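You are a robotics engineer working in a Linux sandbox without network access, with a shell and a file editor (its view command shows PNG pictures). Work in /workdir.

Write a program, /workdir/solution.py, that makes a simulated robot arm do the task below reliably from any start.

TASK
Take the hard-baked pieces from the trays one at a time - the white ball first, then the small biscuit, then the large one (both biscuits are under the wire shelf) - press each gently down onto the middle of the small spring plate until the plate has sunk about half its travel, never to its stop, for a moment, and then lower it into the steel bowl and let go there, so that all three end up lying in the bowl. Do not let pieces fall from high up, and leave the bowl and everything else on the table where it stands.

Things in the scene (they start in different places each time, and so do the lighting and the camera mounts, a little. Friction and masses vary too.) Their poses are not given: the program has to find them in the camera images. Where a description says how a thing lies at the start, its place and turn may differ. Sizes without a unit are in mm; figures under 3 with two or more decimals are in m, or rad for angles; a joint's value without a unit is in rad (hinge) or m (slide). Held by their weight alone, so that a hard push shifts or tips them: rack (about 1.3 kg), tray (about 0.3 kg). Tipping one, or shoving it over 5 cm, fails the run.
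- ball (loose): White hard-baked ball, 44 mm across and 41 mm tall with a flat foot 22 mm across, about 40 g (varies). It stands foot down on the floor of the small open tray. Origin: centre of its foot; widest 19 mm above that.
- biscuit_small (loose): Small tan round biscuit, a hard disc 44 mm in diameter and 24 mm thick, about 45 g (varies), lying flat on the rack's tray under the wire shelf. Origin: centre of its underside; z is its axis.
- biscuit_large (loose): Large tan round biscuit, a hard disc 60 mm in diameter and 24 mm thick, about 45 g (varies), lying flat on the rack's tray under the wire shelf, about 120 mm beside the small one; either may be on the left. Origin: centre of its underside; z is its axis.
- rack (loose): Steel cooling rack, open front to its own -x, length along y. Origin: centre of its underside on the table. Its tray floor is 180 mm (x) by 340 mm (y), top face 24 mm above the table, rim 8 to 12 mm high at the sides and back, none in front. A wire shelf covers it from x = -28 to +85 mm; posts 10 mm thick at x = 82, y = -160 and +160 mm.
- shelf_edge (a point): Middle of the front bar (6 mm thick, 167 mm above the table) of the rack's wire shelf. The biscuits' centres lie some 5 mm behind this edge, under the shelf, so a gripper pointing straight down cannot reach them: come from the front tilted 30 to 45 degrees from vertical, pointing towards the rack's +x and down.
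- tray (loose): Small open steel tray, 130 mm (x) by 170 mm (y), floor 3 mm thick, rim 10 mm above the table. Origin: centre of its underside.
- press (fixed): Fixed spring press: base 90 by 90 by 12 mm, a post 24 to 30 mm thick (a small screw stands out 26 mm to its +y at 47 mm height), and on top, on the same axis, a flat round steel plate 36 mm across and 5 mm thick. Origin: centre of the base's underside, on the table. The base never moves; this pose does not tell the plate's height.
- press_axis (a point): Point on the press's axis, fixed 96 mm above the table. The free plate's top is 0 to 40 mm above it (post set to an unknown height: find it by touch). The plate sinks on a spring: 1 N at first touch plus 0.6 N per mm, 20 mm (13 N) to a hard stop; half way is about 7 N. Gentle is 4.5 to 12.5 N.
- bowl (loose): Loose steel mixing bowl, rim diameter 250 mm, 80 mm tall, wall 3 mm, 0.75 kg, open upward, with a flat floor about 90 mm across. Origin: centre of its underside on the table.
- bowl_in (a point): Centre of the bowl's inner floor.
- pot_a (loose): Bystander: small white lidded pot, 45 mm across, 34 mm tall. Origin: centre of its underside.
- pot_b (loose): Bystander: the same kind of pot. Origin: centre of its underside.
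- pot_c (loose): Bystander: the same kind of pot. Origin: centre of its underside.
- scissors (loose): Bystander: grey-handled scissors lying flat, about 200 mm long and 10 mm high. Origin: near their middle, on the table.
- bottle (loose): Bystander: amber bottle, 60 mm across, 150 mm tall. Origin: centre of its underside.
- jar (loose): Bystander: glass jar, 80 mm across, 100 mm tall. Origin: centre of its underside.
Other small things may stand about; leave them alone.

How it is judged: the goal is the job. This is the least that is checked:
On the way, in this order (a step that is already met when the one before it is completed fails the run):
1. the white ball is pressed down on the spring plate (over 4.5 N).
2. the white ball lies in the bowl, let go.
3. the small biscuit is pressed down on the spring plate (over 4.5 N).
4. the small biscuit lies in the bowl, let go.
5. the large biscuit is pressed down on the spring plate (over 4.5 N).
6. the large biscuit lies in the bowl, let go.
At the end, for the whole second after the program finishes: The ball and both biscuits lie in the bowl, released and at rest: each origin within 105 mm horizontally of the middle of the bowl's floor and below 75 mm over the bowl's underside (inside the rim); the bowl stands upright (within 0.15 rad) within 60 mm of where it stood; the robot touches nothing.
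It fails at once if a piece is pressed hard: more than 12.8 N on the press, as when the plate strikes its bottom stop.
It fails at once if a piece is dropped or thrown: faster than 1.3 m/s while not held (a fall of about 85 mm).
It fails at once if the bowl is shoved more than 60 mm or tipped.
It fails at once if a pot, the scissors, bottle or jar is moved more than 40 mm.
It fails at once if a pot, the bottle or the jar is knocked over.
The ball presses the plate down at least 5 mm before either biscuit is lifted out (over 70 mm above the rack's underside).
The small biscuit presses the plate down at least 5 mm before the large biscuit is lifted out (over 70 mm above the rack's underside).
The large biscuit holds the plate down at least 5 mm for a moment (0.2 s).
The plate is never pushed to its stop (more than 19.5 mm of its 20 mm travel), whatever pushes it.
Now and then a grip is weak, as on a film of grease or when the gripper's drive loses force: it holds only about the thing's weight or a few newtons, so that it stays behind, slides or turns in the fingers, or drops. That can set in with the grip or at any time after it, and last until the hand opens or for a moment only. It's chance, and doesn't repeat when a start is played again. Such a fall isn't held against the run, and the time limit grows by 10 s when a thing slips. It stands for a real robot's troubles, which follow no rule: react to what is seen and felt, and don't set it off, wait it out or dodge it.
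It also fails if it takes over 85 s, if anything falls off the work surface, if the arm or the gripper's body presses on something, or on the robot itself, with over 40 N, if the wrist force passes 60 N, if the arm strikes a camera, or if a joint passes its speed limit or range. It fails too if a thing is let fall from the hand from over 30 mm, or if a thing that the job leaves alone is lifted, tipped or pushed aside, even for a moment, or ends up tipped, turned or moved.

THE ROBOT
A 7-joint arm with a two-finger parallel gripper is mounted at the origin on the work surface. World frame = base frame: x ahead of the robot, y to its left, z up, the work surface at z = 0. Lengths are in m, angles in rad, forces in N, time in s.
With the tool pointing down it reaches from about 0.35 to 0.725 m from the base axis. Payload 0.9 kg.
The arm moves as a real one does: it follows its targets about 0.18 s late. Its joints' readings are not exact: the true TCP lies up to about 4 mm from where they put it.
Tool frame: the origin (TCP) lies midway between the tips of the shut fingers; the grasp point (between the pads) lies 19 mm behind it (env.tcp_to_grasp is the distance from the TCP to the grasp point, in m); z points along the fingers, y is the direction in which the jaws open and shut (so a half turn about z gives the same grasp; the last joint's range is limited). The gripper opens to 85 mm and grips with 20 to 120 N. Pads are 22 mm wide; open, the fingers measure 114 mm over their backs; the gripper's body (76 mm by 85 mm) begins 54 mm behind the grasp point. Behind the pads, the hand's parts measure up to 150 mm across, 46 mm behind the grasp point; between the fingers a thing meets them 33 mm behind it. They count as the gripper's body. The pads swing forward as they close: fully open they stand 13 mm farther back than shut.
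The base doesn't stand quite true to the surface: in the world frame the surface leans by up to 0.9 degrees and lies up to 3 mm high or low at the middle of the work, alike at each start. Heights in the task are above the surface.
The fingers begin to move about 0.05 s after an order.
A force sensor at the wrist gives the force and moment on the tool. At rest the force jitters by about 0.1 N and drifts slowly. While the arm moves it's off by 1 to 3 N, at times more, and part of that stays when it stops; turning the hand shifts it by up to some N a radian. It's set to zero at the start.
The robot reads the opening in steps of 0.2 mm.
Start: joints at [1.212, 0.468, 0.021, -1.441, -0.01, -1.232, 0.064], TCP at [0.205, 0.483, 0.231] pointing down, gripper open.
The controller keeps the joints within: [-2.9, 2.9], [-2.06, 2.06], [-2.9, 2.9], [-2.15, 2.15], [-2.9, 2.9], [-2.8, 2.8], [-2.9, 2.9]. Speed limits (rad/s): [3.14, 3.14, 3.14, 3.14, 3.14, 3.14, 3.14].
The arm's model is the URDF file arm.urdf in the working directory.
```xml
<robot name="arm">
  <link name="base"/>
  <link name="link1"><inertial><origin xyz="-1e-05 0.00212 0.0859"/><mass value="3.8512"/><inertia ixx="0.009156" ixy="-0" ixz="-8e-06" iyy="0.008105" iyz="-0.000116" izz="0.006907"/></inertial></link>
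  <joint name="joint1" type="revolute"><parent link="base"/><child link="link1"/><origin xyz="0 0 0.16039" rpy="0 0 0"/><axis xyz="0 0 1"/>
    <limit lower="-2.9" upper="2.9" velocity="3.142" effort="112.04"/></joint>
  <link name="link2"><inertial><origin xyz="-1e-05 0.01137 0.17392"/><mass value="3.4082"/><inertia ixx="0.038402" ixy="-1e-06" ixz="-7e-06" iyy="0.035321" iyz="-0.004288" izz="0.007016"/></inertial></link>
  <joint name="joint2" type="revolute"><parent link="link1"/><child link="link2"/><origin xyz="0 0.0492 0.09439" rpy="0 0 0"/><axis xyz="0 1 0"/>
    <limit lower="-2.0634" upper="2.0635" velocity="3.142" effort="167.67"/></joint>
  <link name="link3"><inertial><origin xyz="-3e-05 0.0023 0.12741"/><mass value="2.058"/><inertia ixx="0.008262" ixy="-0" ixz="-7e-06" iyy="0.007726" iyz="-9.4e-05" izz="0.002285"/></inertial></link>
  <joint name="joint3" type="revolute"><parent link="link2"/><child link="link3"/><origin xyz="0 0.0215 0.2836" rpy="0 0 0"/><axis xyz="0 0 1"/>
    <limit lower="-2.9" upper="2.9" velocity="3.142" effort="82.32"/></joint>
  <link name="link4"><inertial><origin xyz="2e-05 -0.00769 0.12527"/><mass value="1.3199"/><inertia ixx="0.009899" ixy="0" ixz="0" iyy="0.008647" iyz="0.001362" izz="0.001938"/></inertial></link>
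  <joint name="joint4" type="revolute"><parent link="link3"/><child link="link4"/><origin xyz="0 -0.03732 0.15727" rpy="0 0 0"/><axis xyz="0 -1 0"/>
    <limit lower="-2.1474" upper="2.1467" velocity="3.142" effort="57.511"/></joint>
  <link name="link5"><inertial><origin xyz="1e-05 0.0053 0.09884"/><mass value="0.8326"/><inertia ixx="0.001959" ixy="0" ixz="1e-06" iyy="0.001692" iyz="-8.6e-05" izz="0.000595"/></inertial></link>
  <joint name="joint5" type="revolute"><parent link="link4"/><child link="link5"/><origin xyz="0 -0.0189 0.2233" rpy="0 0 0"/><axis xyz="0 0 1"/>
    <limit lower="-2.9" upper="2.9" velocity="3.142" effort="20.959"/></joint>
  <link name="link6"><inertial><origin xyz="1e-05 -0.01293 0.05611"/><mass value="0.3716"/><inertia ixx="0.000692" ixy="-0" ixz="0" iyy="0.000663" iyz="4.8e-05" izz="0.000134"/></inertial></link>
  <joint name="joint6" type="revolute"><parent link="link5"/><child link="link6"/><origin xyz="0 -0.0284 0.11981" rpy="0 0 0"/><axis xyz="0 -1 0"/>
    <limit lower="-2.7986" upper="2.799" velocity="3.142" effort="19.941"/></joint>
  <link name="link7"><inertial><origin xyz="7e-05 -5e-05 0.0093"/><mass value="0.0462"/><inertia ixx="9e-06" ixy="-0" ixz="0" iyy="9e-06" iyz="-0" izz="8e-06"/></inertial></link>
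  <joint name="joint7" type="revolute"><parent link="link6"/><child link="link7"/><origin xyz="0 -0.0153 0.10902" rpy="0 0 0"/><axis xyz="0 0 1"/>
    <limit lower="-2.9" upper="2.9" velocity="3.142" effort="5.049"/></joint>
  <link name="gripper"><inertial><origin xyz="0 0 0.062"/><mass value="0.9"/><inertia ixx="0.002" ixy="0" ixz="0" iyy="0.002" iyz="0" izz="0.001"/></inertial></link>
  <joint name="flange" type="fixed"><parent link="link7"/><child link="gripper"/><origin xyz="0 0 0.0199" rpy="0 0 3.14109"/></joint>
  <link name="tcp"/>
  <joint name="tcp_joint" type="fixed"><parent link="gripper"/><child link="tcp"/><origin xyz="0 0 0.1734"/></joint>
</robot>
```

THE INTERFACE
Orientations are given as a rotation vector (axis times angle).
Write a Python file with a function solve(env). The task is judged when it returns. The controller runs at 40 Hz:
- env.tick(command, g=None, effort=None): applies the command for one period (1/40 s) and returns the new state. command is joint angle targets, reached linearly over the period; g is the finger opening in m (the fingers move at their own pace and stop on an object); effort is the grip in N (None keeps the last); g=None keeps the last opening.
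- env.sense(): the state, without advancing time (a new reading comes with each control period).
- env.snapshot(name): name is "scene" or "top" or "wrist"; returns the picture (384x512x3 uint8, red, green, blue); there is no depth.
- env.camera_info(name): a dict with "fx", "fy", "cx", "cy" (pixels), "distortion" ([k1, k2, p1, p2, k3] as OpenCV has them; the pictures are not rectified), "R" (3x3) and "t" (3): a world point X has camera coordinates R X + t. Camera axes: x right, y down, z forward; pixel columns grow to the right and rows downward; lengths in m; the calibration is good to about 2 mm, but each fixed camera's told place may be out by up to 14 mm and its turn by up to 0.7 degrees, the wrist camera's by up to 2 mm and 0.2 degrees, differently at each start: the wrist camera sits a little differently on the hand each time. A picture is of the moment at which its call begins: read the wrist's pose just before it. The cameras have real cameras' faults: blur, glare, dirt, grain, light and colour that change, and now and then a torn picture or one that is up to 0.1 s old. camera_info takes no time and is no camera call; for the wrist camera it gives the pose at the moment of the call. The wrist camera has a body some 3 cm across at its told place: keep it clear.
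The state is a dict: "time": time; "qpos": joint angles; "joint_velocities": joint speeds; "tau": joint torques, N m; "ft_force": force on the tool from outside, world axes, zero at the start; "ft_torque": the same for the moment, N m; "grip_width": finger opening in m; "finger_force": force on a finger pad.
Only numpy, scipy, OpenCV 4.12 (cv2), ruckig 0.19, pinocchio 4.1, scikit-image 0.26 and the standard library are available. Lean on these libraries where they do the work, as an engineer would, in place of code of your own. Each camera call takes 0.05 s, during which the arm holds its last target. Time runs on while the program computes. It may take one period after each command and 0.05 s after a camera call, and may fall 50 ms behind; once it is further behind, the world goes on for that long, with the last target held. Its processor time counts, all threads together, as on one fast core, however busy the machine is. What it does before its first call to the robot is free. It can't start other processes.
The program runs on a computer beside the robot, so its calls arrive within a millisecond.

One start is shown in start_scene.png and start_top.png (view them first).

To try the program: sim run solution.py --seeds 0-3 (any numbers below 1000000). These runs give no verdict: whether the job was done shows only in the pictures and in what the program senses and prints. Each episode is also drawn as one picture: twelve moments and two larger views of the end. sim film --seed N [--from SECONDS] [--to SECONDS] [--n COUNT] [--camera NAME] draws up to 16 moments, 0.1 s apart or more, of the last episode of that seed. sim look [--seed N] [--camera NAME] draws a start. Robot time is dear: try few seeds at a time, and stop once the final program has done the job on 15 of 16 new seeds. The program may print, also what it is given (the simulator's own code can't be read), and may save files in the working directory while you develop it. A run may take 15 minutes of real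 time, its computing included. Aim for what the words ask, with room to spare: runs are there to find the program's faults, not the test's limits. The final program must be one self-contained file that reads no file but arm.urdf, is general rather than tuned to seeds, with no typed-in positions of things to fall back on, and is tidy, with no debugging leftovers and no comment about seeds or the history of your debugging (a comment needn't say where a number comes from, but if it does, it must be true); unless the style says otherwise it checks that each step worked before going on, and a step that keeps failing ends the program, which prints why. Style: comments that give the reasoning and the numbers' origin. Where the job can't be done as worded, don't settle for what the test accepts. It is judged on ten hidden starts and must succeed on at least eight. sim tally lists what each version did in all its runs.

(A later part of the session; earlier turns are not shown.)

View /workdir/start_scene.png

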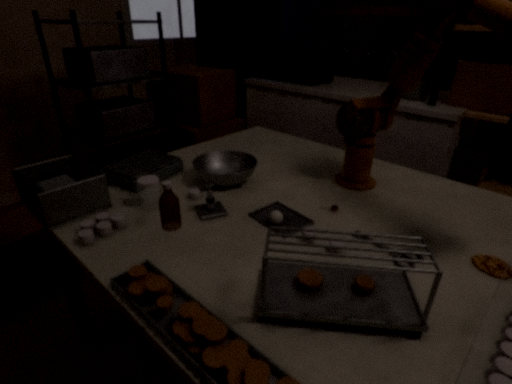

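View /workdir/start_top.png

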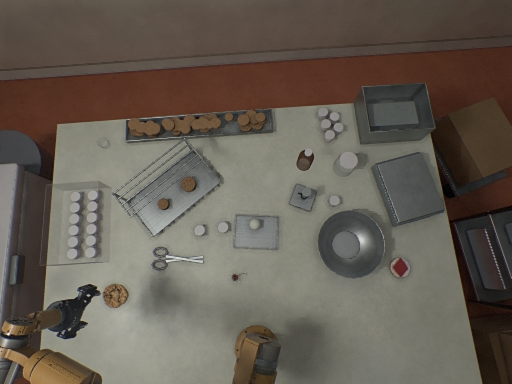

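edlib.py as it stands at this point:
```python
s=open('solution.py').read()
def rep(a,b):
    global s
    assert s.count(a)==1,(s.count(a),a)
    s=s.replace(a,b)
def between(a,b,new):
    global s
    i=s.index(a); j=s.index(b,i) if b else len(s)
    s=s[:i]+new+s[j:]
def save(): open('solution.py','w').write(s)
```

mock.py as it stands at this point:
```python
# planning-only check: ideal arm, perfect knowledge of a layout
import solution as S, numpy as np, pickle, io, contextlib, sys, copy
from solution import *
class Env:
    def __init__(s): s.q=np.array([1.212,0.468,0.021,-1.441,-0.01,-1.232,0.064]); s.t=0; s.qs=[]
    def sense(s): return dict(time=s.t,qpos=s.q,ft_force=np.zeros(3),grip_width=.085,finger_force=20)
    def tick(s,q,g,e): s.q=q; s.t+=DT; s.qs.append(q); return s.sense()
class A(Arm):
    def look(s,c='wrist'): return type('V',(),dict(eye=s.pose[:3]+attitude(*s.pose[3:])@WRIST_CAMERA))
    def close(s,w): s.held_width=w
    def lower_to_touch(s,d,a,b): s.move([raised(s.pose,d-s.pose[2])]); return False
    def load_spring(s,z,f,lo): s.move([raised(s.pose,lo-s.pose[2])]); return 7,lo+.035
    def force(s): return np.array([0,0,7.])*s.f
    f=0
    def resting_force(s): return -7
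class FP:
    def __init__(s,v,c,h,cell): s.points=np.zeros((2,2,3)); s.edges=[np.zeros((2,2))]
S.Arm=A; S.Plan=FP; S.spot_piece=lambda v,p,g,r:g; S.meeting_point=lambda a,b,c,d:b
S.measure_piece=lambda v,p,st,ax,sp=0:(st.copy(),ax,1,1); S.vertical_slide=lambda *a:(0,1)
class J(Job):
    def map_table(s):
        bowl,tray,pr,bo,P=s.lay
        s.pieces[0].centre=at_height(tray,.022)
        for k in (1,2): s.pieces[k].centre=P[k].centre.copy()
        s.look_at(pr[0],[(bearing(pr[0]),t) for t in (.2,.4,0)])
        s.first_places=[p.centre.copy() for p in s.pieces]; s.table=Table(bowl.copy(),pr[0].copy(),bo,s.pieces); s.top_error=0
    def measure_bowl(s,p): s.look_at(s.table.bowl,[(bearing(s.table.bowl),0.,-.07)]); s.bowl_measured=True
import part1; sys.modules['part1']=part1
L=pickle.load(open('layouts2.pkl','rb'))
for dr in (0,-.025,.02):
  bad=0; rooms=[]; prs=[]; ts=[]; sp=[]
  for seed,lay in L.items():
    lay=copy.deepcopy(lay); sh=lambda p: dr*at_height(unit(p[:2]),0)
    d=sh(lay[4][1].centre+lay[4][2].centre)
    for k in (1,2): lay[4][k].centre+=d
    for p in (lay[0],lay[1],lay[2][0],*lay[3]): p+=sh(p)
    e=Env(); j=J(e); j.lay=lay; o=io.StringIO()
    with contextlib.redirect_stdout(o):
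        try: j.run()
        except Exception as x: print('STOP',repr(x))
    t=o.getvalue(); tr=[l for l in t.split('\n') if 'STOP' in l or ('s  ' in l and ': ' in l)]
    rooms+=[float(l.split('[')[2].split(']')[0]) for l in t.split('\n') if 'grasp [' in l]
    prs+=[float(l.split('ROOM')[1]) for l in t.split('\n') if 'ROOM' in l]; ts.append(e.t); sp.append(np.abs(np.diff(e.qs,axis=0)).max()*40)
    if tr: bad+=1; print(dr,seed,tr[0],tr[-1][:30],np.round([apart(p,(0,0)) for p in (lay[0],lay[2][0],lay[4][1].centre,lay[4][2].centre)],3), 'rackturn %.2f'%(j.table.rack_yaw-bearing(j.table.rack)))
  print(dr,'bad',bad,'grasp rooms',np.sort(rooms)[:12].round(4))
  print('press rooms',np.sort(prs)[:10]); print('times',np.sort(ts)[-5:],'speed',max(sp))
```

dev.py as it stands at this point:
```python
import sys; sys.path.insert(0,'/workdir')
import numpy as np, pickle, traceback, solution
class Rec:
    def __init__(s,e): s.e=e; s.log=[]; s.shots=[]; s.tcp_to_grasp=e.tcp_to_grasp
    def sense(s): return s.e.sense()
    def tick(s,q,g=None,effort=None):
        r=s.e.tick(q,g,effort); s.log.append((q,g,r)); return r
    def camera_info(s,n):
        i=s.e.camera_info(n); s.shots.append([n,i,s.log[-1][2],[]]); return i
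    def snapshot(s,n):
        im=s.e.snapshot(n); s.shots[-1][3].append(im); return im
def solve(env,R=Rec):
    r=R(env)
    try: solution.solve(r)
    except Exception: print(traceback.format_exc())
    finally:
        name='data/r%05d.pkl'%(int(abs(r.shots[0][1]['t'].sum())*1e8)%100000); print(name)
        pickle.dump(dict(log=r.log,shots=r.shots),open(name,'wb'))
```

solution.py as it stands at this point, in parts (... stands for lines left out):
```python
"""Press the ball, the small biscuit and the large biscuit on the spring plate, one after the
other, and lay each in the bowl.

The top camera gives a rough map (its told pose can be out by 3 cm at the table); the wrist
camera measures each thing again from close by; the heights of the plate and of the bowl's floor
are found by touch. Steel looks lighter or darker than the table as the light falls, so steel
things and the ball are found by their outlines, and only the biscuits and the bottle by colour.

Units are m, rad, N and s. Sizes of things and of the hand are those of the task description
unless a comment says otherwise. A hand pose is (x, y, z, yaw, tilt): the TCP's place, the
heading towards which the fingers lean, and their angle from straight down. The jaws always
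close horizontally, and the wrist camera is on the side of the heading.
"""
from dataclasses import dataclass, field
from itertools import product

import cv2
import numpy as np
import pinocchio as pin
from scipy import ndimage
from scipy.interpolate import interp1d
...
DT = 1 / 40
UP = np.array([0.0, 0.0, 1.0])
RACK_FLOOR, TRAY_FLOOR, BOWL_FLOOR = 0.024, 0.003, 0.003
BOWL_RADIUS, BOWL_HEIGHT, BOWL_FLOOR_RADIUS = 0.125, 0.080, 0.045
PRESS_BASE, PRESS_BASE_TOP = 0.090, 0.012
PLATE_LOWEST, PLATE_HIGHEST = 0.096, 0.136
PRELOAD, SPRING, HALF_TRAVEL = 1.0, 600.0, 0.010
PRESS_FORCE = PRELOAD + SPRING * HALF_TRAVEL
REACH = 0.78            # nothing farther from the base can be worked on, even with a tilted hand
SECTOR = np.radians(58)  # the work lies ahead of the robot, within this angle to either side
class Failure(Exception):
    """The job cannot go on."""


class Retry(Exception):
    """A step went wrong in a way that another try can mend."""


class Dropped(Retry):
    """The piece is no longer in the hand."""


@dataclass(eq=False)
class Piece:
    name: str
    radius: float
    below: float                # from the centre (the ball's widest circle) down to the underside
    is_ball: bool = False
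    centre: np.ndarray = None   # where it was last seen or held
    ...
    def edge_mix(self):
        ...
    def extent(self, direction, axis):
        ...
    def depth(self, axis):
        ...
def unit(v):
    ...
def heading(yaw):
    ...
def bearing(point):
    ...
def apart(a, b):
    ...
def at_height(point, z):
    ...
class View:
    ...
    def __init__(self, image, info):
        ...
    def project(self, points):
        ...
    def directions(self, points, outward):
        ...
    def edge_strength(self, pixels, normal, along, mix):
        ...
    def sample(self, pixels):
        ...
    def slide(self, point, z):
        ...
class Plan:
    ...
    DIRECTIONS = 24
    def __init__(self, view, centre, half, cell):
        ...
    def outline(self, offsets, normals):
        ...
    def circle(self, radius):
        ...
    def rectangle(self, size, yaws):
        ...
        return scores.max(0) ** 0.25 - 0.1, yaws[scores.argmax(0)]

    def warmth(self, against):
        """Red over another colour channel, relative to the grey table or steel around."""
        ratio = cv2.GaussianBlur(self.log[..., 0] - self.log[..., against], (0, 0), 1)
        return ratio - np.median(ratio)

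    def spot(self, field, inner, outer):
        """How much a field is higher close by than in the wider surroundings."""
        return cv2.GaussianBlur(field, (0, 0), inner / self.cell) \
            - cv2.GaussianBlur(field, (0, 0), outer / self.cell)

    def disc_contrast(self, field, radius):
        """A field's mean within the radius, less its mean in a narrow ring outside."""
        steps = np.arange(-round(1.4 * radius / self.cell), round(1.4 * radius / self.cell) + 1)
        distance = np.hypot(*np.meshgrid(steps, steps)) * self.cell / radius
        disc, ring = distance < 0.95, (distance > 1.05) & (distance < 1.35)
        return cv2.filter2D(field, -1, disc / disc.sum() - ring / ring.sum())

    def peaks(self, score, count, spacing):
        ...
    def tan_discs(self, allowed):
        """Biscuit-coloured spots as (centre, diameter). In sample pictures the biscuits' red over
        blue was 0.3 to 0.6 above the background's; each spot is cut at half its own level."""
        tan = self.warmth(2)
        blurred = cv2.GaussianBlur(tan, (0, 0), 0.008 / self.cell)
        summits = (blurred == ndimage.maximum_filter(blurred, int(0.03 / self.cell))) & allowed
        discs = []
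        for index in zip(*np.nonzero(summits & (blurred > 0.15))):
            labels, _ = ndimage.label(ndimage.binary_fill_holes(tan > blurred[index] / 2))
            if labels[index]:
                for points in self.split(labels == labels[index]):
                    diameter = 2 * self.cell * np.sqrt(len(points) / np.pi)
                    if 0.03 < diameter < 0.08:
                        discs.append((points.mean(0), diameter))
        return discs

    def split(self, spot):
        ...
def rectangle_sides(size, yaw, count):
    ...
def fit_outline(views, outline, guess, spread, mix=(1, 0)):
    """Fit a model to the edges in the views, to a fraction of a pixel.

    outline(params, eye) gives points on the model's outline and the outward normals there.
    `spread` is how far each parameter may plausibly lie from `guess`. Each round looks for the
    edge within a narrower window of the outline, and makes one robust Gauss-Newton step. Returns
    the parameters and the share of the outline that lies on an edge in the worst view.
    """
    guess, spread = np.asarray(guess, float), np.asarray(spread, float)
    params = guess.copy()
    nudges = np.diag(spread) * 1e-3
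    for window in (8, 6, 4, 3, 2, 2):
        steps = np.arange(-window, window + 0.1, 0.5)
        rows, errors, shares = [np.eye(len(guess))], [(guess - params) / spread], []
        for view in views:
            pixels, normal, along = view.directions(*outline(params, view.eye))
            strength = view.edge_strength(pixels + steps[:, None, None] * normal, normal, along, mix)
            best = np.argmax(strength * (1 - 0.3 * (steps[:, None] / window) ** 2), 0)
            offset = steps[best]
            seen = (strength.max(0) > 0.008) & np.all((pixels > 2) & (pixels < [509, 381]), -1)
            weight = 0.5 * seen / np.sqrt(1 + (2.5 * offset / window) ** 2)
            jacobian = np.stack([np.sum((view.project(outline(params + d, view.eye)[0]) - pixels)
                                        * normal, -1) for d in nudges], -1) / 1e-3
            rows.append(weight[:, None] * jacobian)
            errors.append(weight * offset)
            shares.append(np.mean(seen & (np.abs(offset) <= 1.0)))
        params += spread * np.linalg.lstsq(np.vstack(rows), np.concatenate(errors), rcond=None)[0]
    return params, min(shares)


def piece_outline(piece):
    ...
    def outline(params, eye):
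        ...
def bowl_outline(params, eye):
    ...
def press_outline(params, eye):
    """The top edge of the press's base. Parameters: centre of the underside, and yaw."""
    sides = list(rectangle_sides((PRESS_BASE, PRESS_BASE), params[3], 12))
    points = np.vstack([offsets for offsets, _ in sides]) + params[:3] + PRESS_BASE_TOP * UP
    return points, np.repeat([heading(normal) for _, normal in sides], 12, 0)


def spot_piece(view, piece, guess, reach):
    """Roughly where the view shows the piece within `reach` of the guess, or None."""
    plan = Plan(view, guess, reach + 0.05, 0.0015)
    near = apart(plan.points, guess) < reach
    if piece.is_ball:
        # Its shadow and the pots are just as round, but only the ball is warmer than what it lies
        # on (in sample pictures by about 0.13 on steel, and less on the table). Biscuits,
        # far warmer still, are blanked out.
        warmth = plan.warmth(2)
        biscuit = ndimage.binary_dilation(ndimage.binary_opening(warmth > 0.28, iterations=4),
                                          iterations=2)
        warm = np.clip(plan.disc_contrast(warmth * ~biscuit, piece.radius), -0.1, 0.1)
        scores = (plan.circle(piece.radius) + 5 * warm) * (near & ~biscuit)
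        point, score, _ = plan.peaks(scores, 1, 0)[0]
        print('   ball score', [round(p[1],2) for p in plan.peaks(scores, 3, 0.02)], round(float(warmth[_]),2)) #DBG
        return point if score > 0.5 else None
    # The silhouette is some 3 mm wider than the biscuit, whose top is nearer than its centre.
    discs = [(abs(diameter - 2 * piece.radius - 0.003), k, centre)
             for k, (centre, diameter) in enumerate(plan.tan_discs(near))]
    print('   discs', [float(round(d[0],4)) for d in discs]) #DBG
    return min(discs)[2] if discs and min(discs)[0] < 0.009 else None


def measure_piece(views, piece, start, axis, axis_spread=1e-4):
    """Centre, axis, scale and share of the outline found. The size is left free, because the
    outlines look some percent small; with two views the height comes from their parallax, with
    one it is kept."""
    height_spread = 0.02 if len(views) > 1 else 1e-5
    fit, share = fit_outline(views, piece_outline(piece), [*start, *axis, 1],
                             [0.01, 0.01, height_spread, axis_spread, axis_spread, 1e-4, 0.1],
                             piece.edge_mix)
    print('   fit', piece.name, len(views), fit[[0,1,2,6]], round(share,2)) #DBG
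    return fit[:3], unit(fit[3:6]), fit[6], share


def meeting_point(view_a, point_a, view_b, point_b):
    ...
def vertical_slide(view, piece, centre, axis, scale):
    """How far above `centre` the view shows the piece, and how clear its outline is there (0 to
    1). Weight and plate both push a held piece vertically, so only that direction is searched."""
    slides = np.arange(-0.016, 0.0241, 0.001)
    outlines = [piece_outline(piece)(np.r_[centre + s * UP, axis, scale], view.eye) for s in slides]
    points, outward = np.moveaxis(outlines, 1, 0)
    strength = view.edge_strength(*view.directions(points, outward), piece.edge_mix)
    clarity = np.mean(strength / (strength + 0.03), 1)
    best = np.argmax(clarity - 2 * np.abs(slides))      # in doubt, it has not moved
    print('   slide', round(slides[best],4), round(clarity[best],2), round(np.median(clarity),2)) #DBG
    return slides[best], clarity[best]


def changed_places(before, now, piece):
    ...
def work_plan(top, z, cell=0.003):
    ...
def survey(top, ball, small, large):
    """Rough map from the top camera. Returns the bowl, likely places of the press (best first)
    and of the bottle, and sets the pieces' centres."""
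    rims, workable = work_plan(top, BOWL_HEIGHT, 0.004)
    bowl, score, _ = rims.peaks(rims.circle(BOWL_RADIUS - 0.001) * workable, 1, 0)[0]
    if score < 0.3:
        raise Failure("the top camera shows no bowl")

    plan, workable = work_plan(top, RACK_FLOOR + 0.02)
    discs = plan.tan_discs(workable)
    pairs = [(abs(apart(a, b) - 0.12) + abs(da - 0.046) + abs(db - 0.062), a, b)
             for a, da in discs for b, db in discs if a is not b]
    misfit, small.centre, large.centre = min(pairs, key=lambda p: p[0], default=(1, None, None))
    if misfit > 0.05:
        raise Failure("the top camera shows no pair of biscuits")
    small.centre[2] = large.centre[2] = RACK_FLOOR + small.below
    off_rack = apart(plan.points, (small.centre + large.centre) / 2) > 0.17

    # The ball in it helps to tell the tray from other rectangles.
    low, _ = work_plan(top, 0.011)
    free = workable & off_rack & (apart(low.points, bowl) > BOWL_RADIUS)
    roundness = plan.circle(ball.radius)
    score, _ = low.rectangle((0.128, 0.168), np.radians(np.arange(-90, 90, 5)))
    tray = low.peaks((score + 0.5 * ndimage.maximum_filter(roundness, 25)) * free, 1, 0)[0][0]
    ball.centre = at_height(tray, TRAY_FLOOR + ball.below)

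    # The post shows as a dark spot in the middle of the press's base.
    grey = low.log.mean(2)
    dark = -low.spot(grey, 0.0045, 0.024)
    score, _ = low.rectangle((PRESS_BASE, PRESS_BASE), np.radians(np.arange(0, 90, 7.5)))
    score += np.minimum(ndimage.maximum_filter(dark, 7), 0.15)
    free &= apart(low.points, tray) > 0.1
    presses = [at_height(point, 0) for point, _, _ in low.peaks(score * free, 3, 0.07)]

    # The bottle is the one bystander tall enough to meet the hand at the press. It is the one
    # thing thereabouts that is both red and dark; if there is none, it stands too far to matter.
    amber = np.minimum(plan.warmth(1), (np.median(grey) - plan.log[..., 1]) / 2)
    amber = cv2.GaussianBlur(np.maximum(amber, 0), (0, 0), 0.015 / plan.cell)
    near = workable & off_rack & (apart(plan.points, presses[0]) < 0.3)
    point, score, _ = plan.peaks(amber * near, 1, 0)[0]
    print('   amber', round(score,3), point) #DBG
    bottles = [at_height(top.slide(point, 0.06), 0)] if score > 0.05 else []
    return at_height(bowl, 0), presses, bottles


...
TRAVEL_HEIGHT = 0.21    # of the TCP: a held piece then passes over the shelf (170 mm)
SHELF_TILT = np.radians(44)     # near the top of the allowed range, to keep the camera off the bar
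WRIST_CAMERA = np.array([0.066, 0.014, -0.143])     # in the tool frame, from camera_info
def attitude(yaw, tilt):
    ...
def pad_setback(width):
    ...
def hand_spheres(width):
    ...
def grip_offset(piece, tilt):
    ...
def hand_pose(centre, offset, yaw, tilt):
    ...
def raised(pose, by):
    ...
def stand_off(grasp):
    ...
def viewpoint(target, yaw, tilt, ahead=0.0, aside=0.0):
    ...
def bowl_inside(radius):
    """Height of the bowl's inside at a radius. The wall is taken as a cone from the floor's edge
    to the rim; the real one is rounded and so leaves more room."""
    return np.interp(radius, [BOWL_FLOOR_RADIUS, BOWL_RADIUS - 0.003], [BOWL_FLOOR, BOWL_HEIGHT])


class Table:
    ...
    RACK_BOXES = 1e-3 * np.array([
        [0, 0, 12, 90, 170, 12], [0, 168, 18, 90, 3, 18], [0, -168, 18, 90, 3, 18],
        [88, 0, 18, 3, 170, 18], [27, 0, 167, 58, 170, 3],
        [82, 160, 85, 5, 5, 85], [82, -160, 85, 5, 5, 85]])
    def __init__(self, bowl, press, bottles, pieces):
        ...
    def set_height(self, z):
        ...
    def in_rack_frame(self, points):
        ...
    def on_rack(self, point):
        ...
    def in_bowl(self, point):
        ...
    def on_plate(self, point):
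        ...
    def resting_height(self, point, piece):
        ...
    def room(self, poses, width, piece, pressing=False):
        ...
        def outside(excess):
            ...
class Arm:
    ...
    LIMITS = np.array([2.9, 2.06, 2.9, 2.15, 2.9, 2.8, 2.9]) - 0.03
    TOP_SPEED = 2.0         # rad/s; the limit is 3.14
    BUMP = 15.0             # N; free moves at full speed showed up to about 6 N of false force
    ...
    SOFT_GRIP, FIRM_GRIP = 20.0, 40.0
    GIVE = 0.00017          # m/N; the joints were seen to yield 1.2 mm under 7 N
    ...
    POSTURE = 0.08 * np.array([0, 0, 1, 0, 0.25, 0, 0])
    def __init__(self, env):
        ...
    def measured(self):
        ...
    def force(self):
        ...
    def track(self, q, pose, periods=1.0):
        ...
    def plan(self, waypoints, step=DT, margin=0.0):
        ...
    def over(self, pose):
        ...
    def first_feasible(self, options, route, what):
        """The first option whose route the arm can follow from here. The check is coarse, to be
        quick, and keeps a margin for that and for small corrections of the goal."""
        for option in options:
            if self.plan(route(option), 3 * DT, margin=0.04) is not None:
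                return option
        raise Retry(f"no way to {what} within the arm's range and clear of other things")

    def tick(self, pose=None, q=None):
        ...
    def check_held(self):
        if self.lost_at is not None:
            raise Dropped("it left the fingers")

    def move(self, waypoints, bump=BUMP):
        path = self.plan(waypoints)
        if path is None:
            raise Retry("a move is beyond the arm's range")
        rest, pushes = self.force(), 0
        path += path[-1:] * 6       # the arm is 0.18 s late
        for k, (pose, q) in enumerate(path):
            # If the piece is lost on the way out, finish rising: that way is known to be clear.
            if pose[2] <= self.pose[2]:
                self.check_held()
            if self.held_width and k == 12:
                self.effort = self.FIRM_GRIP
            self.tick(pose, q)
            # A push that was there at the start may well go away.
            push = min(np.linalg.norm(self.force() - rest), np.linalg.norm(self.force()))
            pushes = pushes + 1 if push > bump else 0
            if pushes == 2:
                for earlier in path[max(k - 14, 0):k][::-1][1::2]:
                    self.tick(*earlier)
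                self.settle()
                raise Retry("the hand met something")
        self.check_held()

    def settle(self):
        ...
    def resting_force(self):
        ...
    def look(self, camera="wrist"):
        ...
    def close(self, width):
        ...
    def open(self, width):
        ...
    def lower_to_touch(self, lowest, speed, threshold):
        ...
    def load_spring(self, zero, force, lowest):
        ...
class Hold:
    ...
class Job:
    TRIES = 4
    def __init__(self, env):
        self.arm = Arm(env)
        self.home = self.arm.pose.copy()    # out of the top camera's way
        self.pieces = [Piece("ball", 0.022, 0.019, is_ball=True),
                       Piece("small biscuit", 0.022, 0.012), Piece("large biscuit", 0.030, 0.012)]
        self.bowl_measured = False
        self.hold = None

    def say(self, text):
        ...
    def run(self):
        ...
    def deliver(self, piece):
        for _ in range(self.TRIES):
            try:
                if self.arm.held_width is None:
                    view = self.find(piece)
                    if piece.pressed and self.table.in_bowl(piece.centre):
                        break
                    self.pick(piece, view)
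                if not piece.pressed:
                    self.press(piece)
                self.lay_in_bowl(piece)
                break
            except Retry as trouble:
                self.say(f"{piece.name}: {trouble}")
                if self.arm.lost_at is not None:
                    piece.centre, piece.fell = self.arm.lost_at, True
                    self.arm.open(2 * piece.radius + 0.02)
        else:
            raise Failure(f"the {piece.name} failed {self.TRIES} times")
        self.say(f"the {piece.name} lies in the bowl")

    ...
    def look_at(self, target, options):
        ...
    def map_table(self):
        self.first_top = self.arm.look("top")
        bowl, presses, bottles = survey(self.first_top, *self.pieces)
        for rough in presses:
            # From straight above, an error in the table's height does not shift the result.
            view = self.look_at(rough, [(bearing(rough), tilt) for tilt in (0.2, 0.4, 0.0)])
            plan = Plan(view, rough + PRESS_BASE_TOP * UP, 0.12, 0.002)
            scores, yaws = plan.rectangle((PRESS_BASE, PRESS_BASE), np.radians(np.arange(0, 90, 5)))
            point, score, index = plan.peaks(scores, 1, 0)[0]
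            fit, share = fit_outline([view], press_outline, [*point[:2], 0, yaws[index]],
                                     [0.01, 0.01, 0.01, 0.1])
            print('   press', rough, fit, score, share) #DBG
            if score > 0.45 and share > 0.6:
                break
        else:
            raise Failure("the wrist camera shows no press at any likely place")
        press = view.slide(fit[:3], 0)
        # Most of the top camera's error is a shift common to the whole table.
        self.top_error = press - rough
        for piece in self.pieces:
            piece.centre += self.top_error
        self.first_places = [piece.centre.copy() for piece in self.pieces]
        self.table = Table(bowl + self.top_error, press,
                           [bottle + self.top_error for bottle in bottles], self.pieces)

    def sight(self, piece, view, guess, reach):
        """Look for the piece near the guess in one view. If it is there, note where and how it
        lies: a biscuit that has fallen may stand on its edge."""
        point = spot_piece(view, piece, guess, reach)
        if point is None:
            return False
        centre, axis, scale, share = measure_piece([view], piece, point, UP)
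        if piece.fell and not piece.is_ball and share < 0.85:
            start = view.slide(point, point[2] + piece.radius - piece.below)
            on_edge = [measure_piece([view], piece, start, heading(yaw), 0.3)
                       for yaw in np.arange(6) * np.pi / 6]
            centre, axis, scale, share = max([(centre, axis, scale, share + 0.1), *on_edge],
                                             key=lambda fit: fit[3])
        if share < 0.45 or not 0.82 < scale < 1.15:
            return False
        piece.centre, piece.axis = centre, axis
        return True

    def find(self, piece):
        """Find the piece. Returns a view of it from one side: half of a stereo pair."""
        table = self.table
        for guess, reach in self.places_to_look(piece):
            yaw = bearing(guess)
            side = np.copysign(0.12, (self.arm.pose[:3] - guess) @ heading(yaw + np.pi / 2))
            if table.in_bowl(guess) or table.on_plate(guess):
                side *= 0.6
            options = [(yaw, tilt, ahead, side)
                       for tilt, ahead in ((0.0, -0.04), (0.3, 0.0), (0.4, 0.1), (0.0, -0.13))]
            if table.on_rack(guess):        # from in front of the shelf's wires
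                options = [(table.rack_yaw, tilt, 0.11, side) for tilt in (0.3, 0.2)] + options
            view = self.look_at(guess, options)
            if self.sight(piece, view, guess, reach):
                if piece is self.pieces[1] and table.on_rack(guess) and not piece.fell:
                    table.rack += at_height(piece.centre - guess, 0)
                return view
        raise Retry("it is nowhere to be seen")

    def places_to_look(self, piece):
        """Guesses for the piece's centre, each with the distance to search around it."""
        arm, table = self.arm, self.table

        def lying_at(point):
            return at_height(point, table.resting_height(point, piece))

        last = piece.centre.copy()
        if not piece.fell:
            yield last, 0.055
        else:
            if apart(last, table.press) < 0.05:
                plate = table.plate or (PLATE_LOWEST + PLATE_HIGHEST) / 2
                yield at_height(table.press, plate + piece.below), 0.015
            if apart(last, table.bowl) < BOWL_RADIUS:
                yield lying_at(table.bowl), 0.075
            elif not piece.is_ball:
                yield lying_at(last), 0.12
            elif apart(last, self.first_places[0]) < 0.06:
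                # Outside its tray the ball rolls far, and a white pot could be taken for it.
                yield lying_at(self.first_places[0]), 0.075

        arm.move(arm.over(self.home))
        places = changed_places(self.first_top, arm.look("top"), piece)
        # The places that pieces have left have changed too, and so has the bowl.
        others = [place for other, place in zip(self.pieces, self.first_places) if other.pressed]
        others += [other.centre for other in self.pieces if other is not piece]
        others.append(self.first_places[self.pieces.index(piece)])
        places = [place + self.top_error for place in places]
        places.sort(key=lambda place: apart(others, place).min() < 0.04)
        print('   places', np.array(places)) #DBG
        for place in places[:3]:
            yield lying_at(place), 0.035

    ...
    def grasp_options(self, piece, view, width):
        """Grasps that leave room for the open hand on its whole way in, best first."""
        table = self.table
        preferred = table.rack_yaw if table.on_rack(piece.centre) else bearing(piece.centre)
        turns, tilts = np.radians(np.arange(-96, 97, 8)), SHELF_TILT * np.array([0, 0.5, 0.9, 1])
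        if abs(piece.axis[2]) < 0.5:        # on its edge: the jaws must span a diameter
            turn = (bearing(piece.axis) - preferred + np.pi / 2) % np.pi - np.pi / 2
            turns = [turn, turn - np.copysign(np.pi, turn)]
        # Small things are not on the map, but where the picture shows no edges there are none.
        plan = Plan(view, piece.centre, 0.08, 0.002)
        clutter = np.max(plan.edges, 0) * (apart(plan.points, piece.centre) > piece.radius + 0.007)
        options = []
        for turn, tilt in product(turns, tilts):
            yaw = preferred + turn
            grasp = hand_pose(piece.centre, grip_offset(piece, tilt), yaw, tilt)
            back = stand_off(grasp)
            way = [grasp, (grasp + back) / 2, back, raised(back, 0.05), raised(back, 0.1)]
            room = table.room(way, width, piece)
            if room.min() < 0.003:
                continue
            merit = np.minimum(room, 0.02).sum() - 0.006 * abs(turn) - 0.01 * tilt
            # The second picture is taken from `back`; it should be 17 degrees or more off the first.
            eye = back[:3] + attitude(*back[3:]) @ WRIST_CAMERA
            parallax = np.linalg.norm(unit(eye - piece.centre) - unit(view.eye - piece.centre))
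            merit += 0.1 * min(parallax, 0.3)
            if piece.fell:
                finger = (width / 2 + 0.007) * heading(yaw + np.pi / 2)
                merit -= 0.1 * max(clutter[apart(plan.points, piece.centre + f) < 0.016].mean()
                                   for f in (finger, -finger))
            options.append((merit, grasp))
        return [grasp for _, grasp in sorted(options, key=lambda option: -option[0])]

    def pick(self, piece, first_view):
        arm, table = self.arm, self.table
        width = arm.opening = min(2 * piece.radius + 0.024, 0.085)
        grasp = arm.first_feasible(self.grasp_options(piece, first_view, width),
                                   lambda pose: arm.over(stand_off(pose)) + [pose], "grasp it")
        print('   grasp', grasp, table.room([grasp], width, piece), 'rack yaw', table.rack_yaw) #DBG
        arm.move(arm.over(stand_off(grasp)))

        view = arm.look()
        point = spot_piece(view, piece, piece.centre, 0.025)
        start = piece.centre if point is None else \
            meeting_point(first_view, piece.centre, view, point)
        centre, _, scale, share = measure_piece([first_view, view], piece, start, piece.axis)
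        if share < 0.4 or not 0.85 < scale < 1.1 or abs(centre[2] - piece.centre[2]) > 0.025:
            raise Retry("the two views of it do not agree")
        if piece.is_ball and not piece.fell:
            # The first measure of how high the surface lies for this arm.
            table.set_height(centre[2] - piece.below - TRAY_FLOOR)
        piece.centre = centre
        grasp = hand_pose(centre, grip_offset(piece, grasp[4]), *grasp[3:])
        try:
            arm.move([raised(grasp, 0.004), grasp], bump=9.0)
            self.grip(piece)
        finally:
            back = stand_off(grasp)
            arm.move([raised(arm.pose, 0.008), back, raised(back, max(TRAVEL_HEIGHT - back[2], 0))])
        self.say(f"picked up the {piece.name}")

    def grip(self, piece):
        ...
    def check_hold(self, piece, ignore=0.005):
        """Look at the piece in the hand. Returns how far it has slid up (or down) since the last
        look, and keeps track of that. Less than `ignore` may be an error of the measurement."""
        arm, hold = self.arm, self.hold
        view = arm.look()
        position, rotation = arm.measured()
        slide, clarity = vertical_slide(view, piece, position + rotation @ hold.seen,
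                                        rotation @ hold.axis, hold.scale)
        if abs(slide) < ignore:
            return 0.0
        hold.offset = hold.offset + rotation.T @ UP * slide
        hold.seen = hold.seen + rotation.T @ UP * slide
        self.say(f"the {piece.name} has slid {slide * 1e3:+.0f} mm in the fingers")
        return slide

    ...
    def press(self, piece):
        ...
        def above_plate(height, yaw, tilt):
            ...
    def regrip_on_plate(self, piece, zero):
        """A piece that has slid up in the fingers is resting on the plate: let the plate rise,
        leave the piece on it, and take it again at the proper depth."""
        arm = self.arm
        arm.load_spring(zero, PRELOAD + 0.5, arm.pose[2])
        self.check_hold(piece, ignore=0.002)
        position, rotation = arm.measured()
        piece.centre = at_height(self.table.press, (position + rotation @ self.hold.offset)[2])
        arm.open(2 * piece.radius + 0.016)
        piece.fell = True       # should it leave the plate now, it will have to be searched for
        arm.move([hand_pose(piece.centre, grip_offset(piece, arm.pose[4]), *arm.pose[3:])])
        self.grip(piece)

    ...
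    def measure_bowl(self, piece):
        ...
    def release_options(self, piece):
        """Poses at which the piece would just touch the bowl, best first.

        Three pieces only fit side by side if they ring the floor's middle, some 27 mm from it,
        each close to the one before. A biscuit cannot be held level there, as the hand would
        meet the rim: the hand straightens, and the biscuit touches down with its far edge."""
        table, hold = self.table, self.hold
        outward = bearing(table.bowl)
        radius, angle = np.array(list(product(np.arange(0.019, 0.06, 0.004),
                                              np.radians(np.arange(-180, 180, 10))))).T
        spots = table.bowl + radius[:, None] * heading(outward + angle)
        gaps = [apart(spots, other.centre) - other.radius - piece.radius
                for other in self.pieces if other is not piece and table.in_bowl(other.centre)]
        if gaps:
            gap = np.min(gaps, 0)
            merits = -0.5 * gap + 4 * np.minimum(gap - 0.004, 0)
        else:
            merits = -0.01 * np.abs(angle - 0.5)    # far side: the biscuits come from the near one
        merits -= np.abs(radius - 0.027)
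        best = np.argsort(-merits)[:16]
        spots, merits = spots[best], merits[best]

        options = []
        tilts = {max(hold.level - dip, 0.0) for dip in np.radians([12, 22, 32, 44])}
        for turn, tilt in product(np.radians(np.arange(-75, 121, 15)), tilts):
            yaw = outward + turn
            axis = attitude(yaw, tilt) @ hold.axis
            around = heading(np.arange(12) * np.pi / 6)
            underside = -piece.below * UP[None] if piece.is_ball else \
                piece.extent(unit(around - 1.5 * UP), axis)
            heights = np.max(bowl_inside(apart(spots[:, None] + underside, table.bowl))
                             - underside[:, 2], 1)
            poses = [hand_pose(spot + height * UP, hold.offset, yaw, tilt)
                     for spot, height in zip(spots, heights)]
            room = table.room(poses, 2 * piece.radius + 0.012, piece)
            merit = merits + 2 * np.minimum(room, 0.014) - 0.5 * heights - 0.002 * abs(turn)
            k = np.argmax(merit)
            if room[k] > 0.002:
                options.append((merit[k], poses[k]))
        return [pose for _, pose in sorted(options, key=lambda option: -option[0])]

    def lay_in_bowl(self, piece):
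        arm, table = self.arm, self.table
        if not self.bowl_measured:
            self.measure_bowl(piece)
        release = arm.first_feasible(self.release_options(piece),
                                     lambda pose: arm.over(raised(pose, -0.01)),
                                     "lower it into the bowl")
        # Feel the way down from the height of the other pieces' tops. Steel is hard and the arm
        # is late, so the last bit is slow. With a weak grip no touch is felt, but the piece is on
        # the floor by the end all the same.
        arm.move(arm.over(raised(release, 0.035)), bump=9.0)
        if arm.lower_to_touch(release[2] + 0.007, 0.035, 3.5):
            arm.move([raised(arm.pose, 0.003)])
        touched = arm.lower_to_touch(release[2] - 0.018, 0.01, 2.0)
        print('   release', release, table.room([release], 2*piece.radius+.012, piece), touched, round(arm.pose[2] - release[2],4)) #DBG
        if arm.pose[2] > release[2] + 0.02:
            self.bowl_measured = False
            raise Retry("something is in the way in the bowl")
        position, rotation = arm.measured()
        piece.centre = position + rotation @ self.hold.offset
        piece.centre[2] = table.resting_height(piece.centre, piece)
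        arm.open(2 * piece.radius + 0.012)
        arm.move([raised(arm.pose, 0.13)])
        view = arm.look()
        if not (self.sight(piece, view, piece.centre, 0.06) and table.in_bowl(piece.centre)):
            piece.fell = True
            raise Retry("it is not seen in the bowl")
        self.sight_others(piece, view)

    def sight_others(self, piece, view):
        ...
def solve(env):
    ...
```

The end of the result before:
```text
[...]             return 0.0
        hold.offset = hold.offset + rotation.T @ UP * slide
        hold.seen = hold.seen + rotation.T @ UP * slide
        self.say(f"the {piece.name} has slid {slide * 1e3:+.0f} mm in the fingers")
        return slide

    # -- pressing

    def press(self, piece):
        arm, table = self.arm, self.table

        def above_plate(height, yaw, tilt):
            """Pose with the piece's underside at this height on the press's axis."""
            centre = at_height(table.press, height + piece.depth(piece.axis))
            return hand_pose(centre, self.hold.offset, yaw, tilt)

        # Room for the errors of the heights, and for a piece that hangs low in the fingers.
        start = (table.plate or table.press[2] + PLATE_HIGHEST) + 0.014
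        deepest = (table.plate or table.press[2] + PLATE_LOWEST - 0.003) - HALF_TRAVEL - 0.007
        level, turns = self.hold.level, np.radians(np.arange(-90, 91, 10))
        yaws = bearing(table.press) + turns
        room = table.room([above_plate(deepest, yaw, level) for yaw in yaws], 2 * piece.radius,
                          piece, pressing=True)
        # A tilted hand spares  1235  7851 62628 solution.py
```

```bash
cd /workdir; python - <<'E'
from edlib import *
rep('''It is the one
    # thing thereabouts that is both red and dark; if there is none, it stands too far to matter.''','''It is the one
    # thing thereabouts that is both red and dark. It may also stand beyond the arm's reach.''')
rep("if score > 0.05 else []","if score > 0.035 else []")
rep("was 0.3 to 0.6 above","was 0.3 or more above"); rep("the real one is rounded and so leaves more room","the real one looks rounded, and so leaves more room")
rep('''steel
things and the ball are found by their outlines, and only the biscuits and the bottle by colour.''','''steel
things are found by their outlines, the biscuits by colour, and the cream-white ball by both.

A grip may fail at any time. A piece that slides up in the fingers on the plate is left there and
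gripped anew; one that falls is looked for, and picked up from wherever it lies.''')
rep('''def spot_piece(view, piece, guess, reach):
    """Roughly where the view shows the piece within `reach` of the guess, or None."""''','''def spot_piece(view, piece, guess, reach, pieces):
    """Roughly where the view shows this one of the pieces within `reach` of the guess, or None."""''')
rep("    near = apart(plan.points, guess) < reach\n","    near = (apart(plan.points, guess) < reach) & (apart(plan.points, (0, 0)) < REACH)\n")
between("    # The silhouette is some 3 mm","def measure_piece",'''
    def misfit(biscuit, diameter):
        # The silhouette is some 3 mm wider than the biscuit, whose top is nearer than its centre.
        return abs(diameter - 2 * biscuit.radius - 0.003)

    other = next(p for p in pieces if p is not piece and not p.is_ball)
    discs = [(misfit(piece, diameter), centre) for centre, diameter in plan.tan_discs(near)
             if apart(centre, other.centre) > 0.025 or misfit(other, diameter) > 0.006]
    error, centre = min(discs, key=lambda disc: disc[0], default=(1, None))
    print('   discs', [float(round(d[0],4)) for d in discs]) #DBG
    # A fallen biscuit looks smaller if it stands on its edge, and larger if it lies on the other.
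    return centre if error < (0.021 if piece.fell else 0.011) else None


''')
rep("spot_piece(view, piece, guess, reach)\n        if","spot_piece(view, piece, guess, reach, self.pieces)\n        if")
rep("spot_piece(view, piece, piece.centre, 0.025)","spot_piece(view, piece, piece.centre, 0.025, self.pieces)")
rep('''"""How far above `centre` the view shows the piece, and how clear its outline is there (0 to
    1). Weight and plate both push a held piece vertically, so only that direction is searched."""''','''"""How far above `centre` the view shows the piece. Its weight and the plate both push a held
    piece vertically, so only that direction is searched."""''')
rep("return slides[best], clarity[best]","return slides[best]")
rep('''slide, clarity = vertical_slide(view, piece, position + rotation @ hold.seen,
                                        rotation''','''slide = vertical_slide(view, piece, position + rotation @ hold.seen,
                               rotation''')
rep('''        for guess, reach in self.places_to_look(piece):
            yaw = bearing(guess)
            side = np.copysign(0.12, (self.arm.pose[:3] - guess) @ heading(yaw + np.pi / 2))
''','''        for attempt, (guess, reach) in enumerate(self.places_to_look(piece)):
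            yaw = bearing(guess)
            side = np.copysign(0.12, (self.arm.pose[:3] - guess) @ heading(yaw + np.pi / 2))
            if attempt and not piece.fell:      # glare or dirt on the lens may have hidden it
                side = -side
''')
rep("        raise Retry(\"it is nowhere to be seen\")","        piece.fell = True\n        raise Retry(\"it is nowhere to be seen\")")
between("        if not piece.fell:\n            yield last","        arm.move(arm.over(self.home))",'''        if not piece.fell:
            yield from ((last, 0.055), (last, 0.07))
            return
        if apart(last, table.press) < 0.05:
            plate = table.plate or (PLATE_LOWEST + PLATE_HIGHEST) / 2
            yield at_height(table.press, plate + piece.below), 0.015
        if apart(last, table.bowl) < BOWL_RADIUS:
            yield lying_at(table.bowl), 0.075
        elif not piece.is_ball:
            yield lying_at(last), 0.12
        elif apart(last, self.first_places[0]) < 0.06:
            # Only within its tray: elsewhere the ball rolls far, and a pot could be taken for it.
            yield lying_at(self.first_places[0]), 0.075

''')
rep('''            merit = np.minimum(room, 0.02).sum() - 0.006 * abs(turn) - 0.01 * tilt
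            # The second picture is taken from `back`; it should be 17 degrees or more off the first.
''','''            merit = np.minimum(room, 0.02).sum() + 2 * min(room.min(), 0.012) \\
                - 0.006 * abs(turn) - 0.01 * tilt
            # The second picture is taken from `back`: a good height needs 0.3 rad of parallax.
''')
rep("np.arange(-75, 121, 15)","np.arange(-75, 166, 15)")
rep('''        self.first_top = self.arm.look("top")
        bowl, presses, bottles = survey(self.first_top, *self.pieces)
''','''        for _ in range(self.TRIES):
            self.first_top = self.arm.look("top")
            try:
                bowl, presses, bottles = survey(self.first_top, *self.pieces)
                break
            except Retry as trouble:
                self.say(trouble)
        else:
            raise Failure("the top camera's pictures give no map")
''')
rep('raise Failure("the top camera shows no bowl")','raise Retry("the top camera shows no bowl")'); rep('raise Failure("the top camera shows no pair','raise Retry("the top camera shows no pair')
rep("        self.bowl_measured = False\n        self.hold = None\n","""        self.table = self.hold = None
        self.bowl_measured = False
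        # For finding a fallen piece: the first top picture, its error, and where the pieces lay.
        self.first_top = self.top_error = self.first_places = None
""")
rep('''class Dropped(Retry):
    """The piece is no longer in the hand."""


''',''); rep('raise Dropped(','raise Retry(')
rep('''    def spot(self, field, inner, outer):
        """How much a field is higher close by than in the wider surroundings."""
        return cv2.GaussianBlur(field, (0, 0), inner / self.cell) \\
            - cv2.GaussianBlur(field, (0, 0), outer / self.cell)''','''    def spot(self, values, inner, outer):
        """How much higher the values are close by than in the wider surroundings."""
        return cv2.GaussianBlur(values, (0, 0), inner / self.cell) \\
            - cv2.GaussianBlur(values, (0, 0), outer / self.cell)''')
rep('''field, radius):
        """A field's mean within the radius, less its mean''','''values, radius):
        """The values' mean within the radius, less their mean'''); rep("cv2.filter2D(field","cv2.filter2D(values")
rep('''            strength = view.edge_strength(pixels + steps[:, None, None] * normal, normal, along, mix)''','''            scan = pixels + steps[:, None, None] * normal
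            strength = view.edge_strength(scan, normal, along, mix)''')
rep("Units are m, rad, N and s. Sizes of things and of the hand are those of the task description\nunless a comment says otherwise. A hand pose is (x, y, z, yaw, tilt): the TCP's place, the\nheading towards which the fingers lean, and their angle from straight down. The jaws always\nclose horizontally, and the wrist camera is on the side of the heading.",
"Units are m, rad, N and s. Sizes of things and of the hand are those of the task description\nunless a comment says otherwise; thresholds on picture scores were chosen on sample pictures.\nA hand pose is (x, y, z, yaw, tilt): the TCP's place, the heading towards which the fingers lean,\nand their angle from straight down. The jaws always close horizontally, and the wrist camera is on\nthe side of the heading.")
save()
E
sed -i 's/S.spot_piece=lambda v,p,g,r:g/S.spot_piece=lambda v,p,g,r,o:g/; s/S.vertical_slide=lambda \*a:(0,1)/S.vertical_slide=lambda *a:0/' mock.py; python mock.py | tail -14
cp solution.py debug_solution.py; grep -v '#DBG' debug_solution.py > solution.py; sed -i 's/^import numpy as np, pickle, traceback, solution/import numpy as np, pickle, traceback, solution/' dev.py
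awk 'length>100{print FILENAME": "FNR}' solution.py; python -c "import solution"; sed -n '/    def press(self/,$p' solution.py
```

```text
0 bad 0 grasp rooms [0.0071 0.0071 0.0079 0.0129 0.0143 0.0143 0.0143 0.0143 0.0143 0.0143
 0.0143 0.0143]
press rooms [0.0339 0.0341 0.0343 0.0345 0.0357 0.036  0.0407 0.0407 0.0434 0.0436]
times [35.3   35.325 35.325 35.75  36.125] speed 2.0000000000000018
-0.025 bad 0 grasp rooms [0.0033 0.0046 0.0071 0.0107 0.0129 0.0143 0.0143 0.0143 0.0143 0.0143
 0.0143 0.0143]
press rooms [0.0342 0.0342 0.0348 0.035  0.0364 0.0374 0.0381 0.0383 0.04   0.0418]
times [36.425 36.475 36.55  36.7   37.375] speed 2.000000000000006
0.02 bad 0 grasp rooms [0.0071 0.0142 0.0143 0.0143 0.0143 0.0143 0.0143 0.0143 0.0143 0.0143
 0.0143 0.0143]
press rooms [0.0341 0.0347 0.035  0.0357 0.0359 0.0387 0.0412 0.0438 0.0447 0.0461]
times [35.4   35.4   35.45  35.5   35.925] speed 2.0000000000000018
    def press(self, piece):
        arm, table = self.arm, self.table

        def above_plate(height, yaw, tilt):
            """Pose with the piece's underside at this height on the press's axis."""
            centre = at_height(table.press, height + piece.depth(piece.axis))
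            return hand_pose(centre, self.hold.offset, yaw, tilt)

        # Room for the errors of the heights, and for a piece that hangs low in the fingers.
        start = (table.plate or table.press[2] + PLATE_HIGHEST) + 0.014
        deepest = (table.plate or table.press[2] + PLATE_LOWEST - 0.003) - HALF_TRAVEL - 0.007
        level, turns = self.hold.level, np.radians(np.arange(-90, 91, 10))
        yaws = bearing(table.press) + turns
        room = table.room([above_plate(deepest, yaw, level) for yaw in yaws], 2 * piece.radius,
                          piece, pressing=True)
        # A tilted hand spares the elbow best when it points a little to the left.
        order = np.argsort(0.01 * np.abs(turns - 0.3 * level) - np.minimum(room, 0.035))
        yaws = yaws[order[room[order] > 0]]
        # A slight lean is the last resort, for a press at the very end of the arm's reach.
        tilt, yaw = arm.first_feasible(
            product((level, level + 0.15), yaws),
            lambda o: arm.over(above_plate(deepest, o[1], o[0])), "hold it on the plate")
        arm.move(arm.over(above_plate(start, yaw, tilt)))
        self.check_hold(piece)

        for _ in range(3):
            zero = arm.resting_force()
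            force, free = arm.load_spring(zero, PRESS_FORCE, above_plate(deepest, yaw, tilt)[2])
            slide = self.check_hold(piece)      # with the steadying, this holds it down for 0.4 s
            force = min(force, arm.force()[2] - zero)
            if force > PRESS_FORCE - 1.5 and slide == 0:
                piece.pressed, table.plate = True, free - above_plate(0, yaw, tilt)[2]
                self.say(f"pressed the {piece.name} with {force:.1f} N; "
                         f"the plate stands at {table.plate * 1e3:.0f} mm")
                return
            if force < 1.5 and slide <= 0:
                table.plate = None
                raise Retry("it does not meet the plate")
            self.say(f"the grip on the {piece.name} gave way ({force:.1f} N); gripping it anew")
            self.regrip_on_plate(piece, zero)
            arm.move([raised(arm.pose, 0.008), raised(arm.pose, 0.012)])
        raise Retry("it keeps sliding in the fingers")

    def regrip_on_plate(self, piece, zero):
        """A piece that has slid up in the fingers is resting on the plate: let the plate rise,
        leave the piece on it, and take it again at the proper depth."""
        arm = self.arm
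        arm.load_spring(zero, PRELOAD + 0.5, arm.pose[2])
        self.check_hold(piece, ignore=0.002)
        position, rotation = arm.measured()
        piece.centre = at_height(self.table.press, (position + rotation @ self.hold.offset)[2])
        arm.open(2 * piece.radius + 0.016)
        piece.fell = True       # should it leave the plate now, it will have to be searched for
        arm.move([hand_pose(piece.centre, grip_offset(piece, arm.pose[4]), *arm.pose[3:])])
        self.grip(piece)

    # -- laying down

    def measure_bowl(self, piece):
        table = self.table
        view = self.look_at(table.bowl, [(bearing(table.bowl), 0.0, -0.07)])
        plan = Plan(view, table.bowl + BOWL_HEIGHT * UP, 0.18, 0.003)
        scores = plan.circle(BOWL_RADIUS - 0.001) * (apart(plan.points, table.bowl) < 0.045)
        start = at_height(plan.peaks(scores, 1, 0)[0][0], table.bowl[2])
        fit, share = fit_outline([view], bowl_outline, start, [0.01] * 3)
        if share < 0.35:
            raise Retry("the wrist camera does not show the bowl's rim")
        table.bowl[:2], self.bowl_measured = fit[:2], True
        self.sight_others(piece, view)

    def release_options(self, piece):
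        """Poses at which the piece would just touch the bowl, best first.

        Three pieces only fit side by side if they ring the floor's middle, some 27 mm from it,
        each close to the one before. A biscuit cannot be held level there, as the hand would
        meet the rim: the hand straightens, and the biscuit touches down with its far edge."""
        table, hold = self.table, self.hold
        outward = bearing(table.bowl)
        radius, angle = np.array(list(product(np.arange(0.019, 0.06, 0.004),
                                              np.radians(np.arange(-180, 180, 10))))).T
        spots = table.bowl + radius[:, None] * heading(outward + angle)
        gaps = [apart(spots, other.centre) - other.radius - piece.radius
                for other in self.pieces if other is not piece and table.in_bowl(other.centre)]
        if gaps:
            gap = np.min(gaps, 0)
            merits = -0.5 * gap + 4 * np.minimum(gap - 0.004, 0)
        else:
            merits = -0.01 * np.abs(angle - 0.5)    # far side: the biscuits come from the near one
        merits -= np.abs(radius - 0.027)
        best = np.argsort(-merits)[:16]
        spots, merits = spots[best], merits[best]

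        options = []
        tilts = {max(hold.level - dip, 0.0) for dip in np.radians([12, 22, 32, 44])}
        for turn, tilt in product(np.radians(np.arange(-75, 166, 15)), tilts):
            yaw = outward + turn
            axis = attitude(yaw, tilt) @ hold.axis
            around = heading(np.arange(12) * np.pi / 6)
            underside = -piece.below * UP[None] if piece.is_ball else \
                piece.extent(unit(around - 1.5 * UP), axis)
            heights = np.max(bowl_inside(apart(spots[:, None] + underside, table.bowl))
                             - underside[:, 2], 1)
            poses = [hand_pose(spot + height * UP, hold.offset, yaw, tilt)
                     for spot, height in zip(spots, heights)]
            room = table.room(poses, 2 * piece.radius + 0.012, piece)
            merit = merits + 2 * np.minimum(room, 0.014) - 0.5 * heights - 0.002 * abs(turn)
            k = np.argmax(merit)
            if room[k] > 0.002:
                options.append((merit[k], poses[k]))
        return [pose for _, pose in sorted(options, key=lambda option: -option[0])]

    def lay_in_bowl(self, piece):
        arm, table = self.arm, self.table
        if not self.bowl_measured:
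            self.measure_bowl(piece)
        release = arm.first_feasible(self.release_options(piece),
                                     lambda pose: arm.over(raised(pose, -0.01)),
                                     "lower it into the bowl")
        # Feel the way down from the height of the other pieces' tops. Steel is hard and the arm
        # is late, so the last bit is slow. With a weak grip no touch is felt, but the piece is on
        # the floor by the end all the same.
        arm.move(arm.over(raised(release, 0.035)), bump=9.0)
        if arm.lower_to_touch(release[2] + 0.007, 0.035, 3.5):
            arm.move([raised(arm.pose, 0.003)])
        touched = arm.lower_to_touch(release[2] - 0.018, 0.01, 2.0)
        if arm.pose[2] > release[2] + 0.02:
            self.bowl_measured = False
            raise Retry("something is in the way in the bowl")
        position, rotation = arm.measured()
        piece.centre = position + rotation @ self.hold.offset
        piece.centre[2] = table.resting_height(piece.centre, piece)
        arm.open(2 * piece.radius + 0.012)
        arm.move([raised(arm.pose, 0.13)])
        view = arm.look()
        if not (self.sight(piece, view, piece.centre, 0.06) and table.in_bowl(piece.centre)):
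            piece.fell = True
            raise Retry("it is not seen in the bowl")
        self.sight_others(piece, view)

    def sight_others(self, piece, view):
        """Update where the other pieces in the bowl lie: they may have been nudged."""
        for other in self.pieces:
            if other is not piece and self.table.in_bowl(other.centre):
                self.sight(other, view, other.centre, 0.06)


def solve(env):
    try:
        Job(env).run()
    except (Failure, Retry) as reason:
        print(f"Stopped: {reason}")
```

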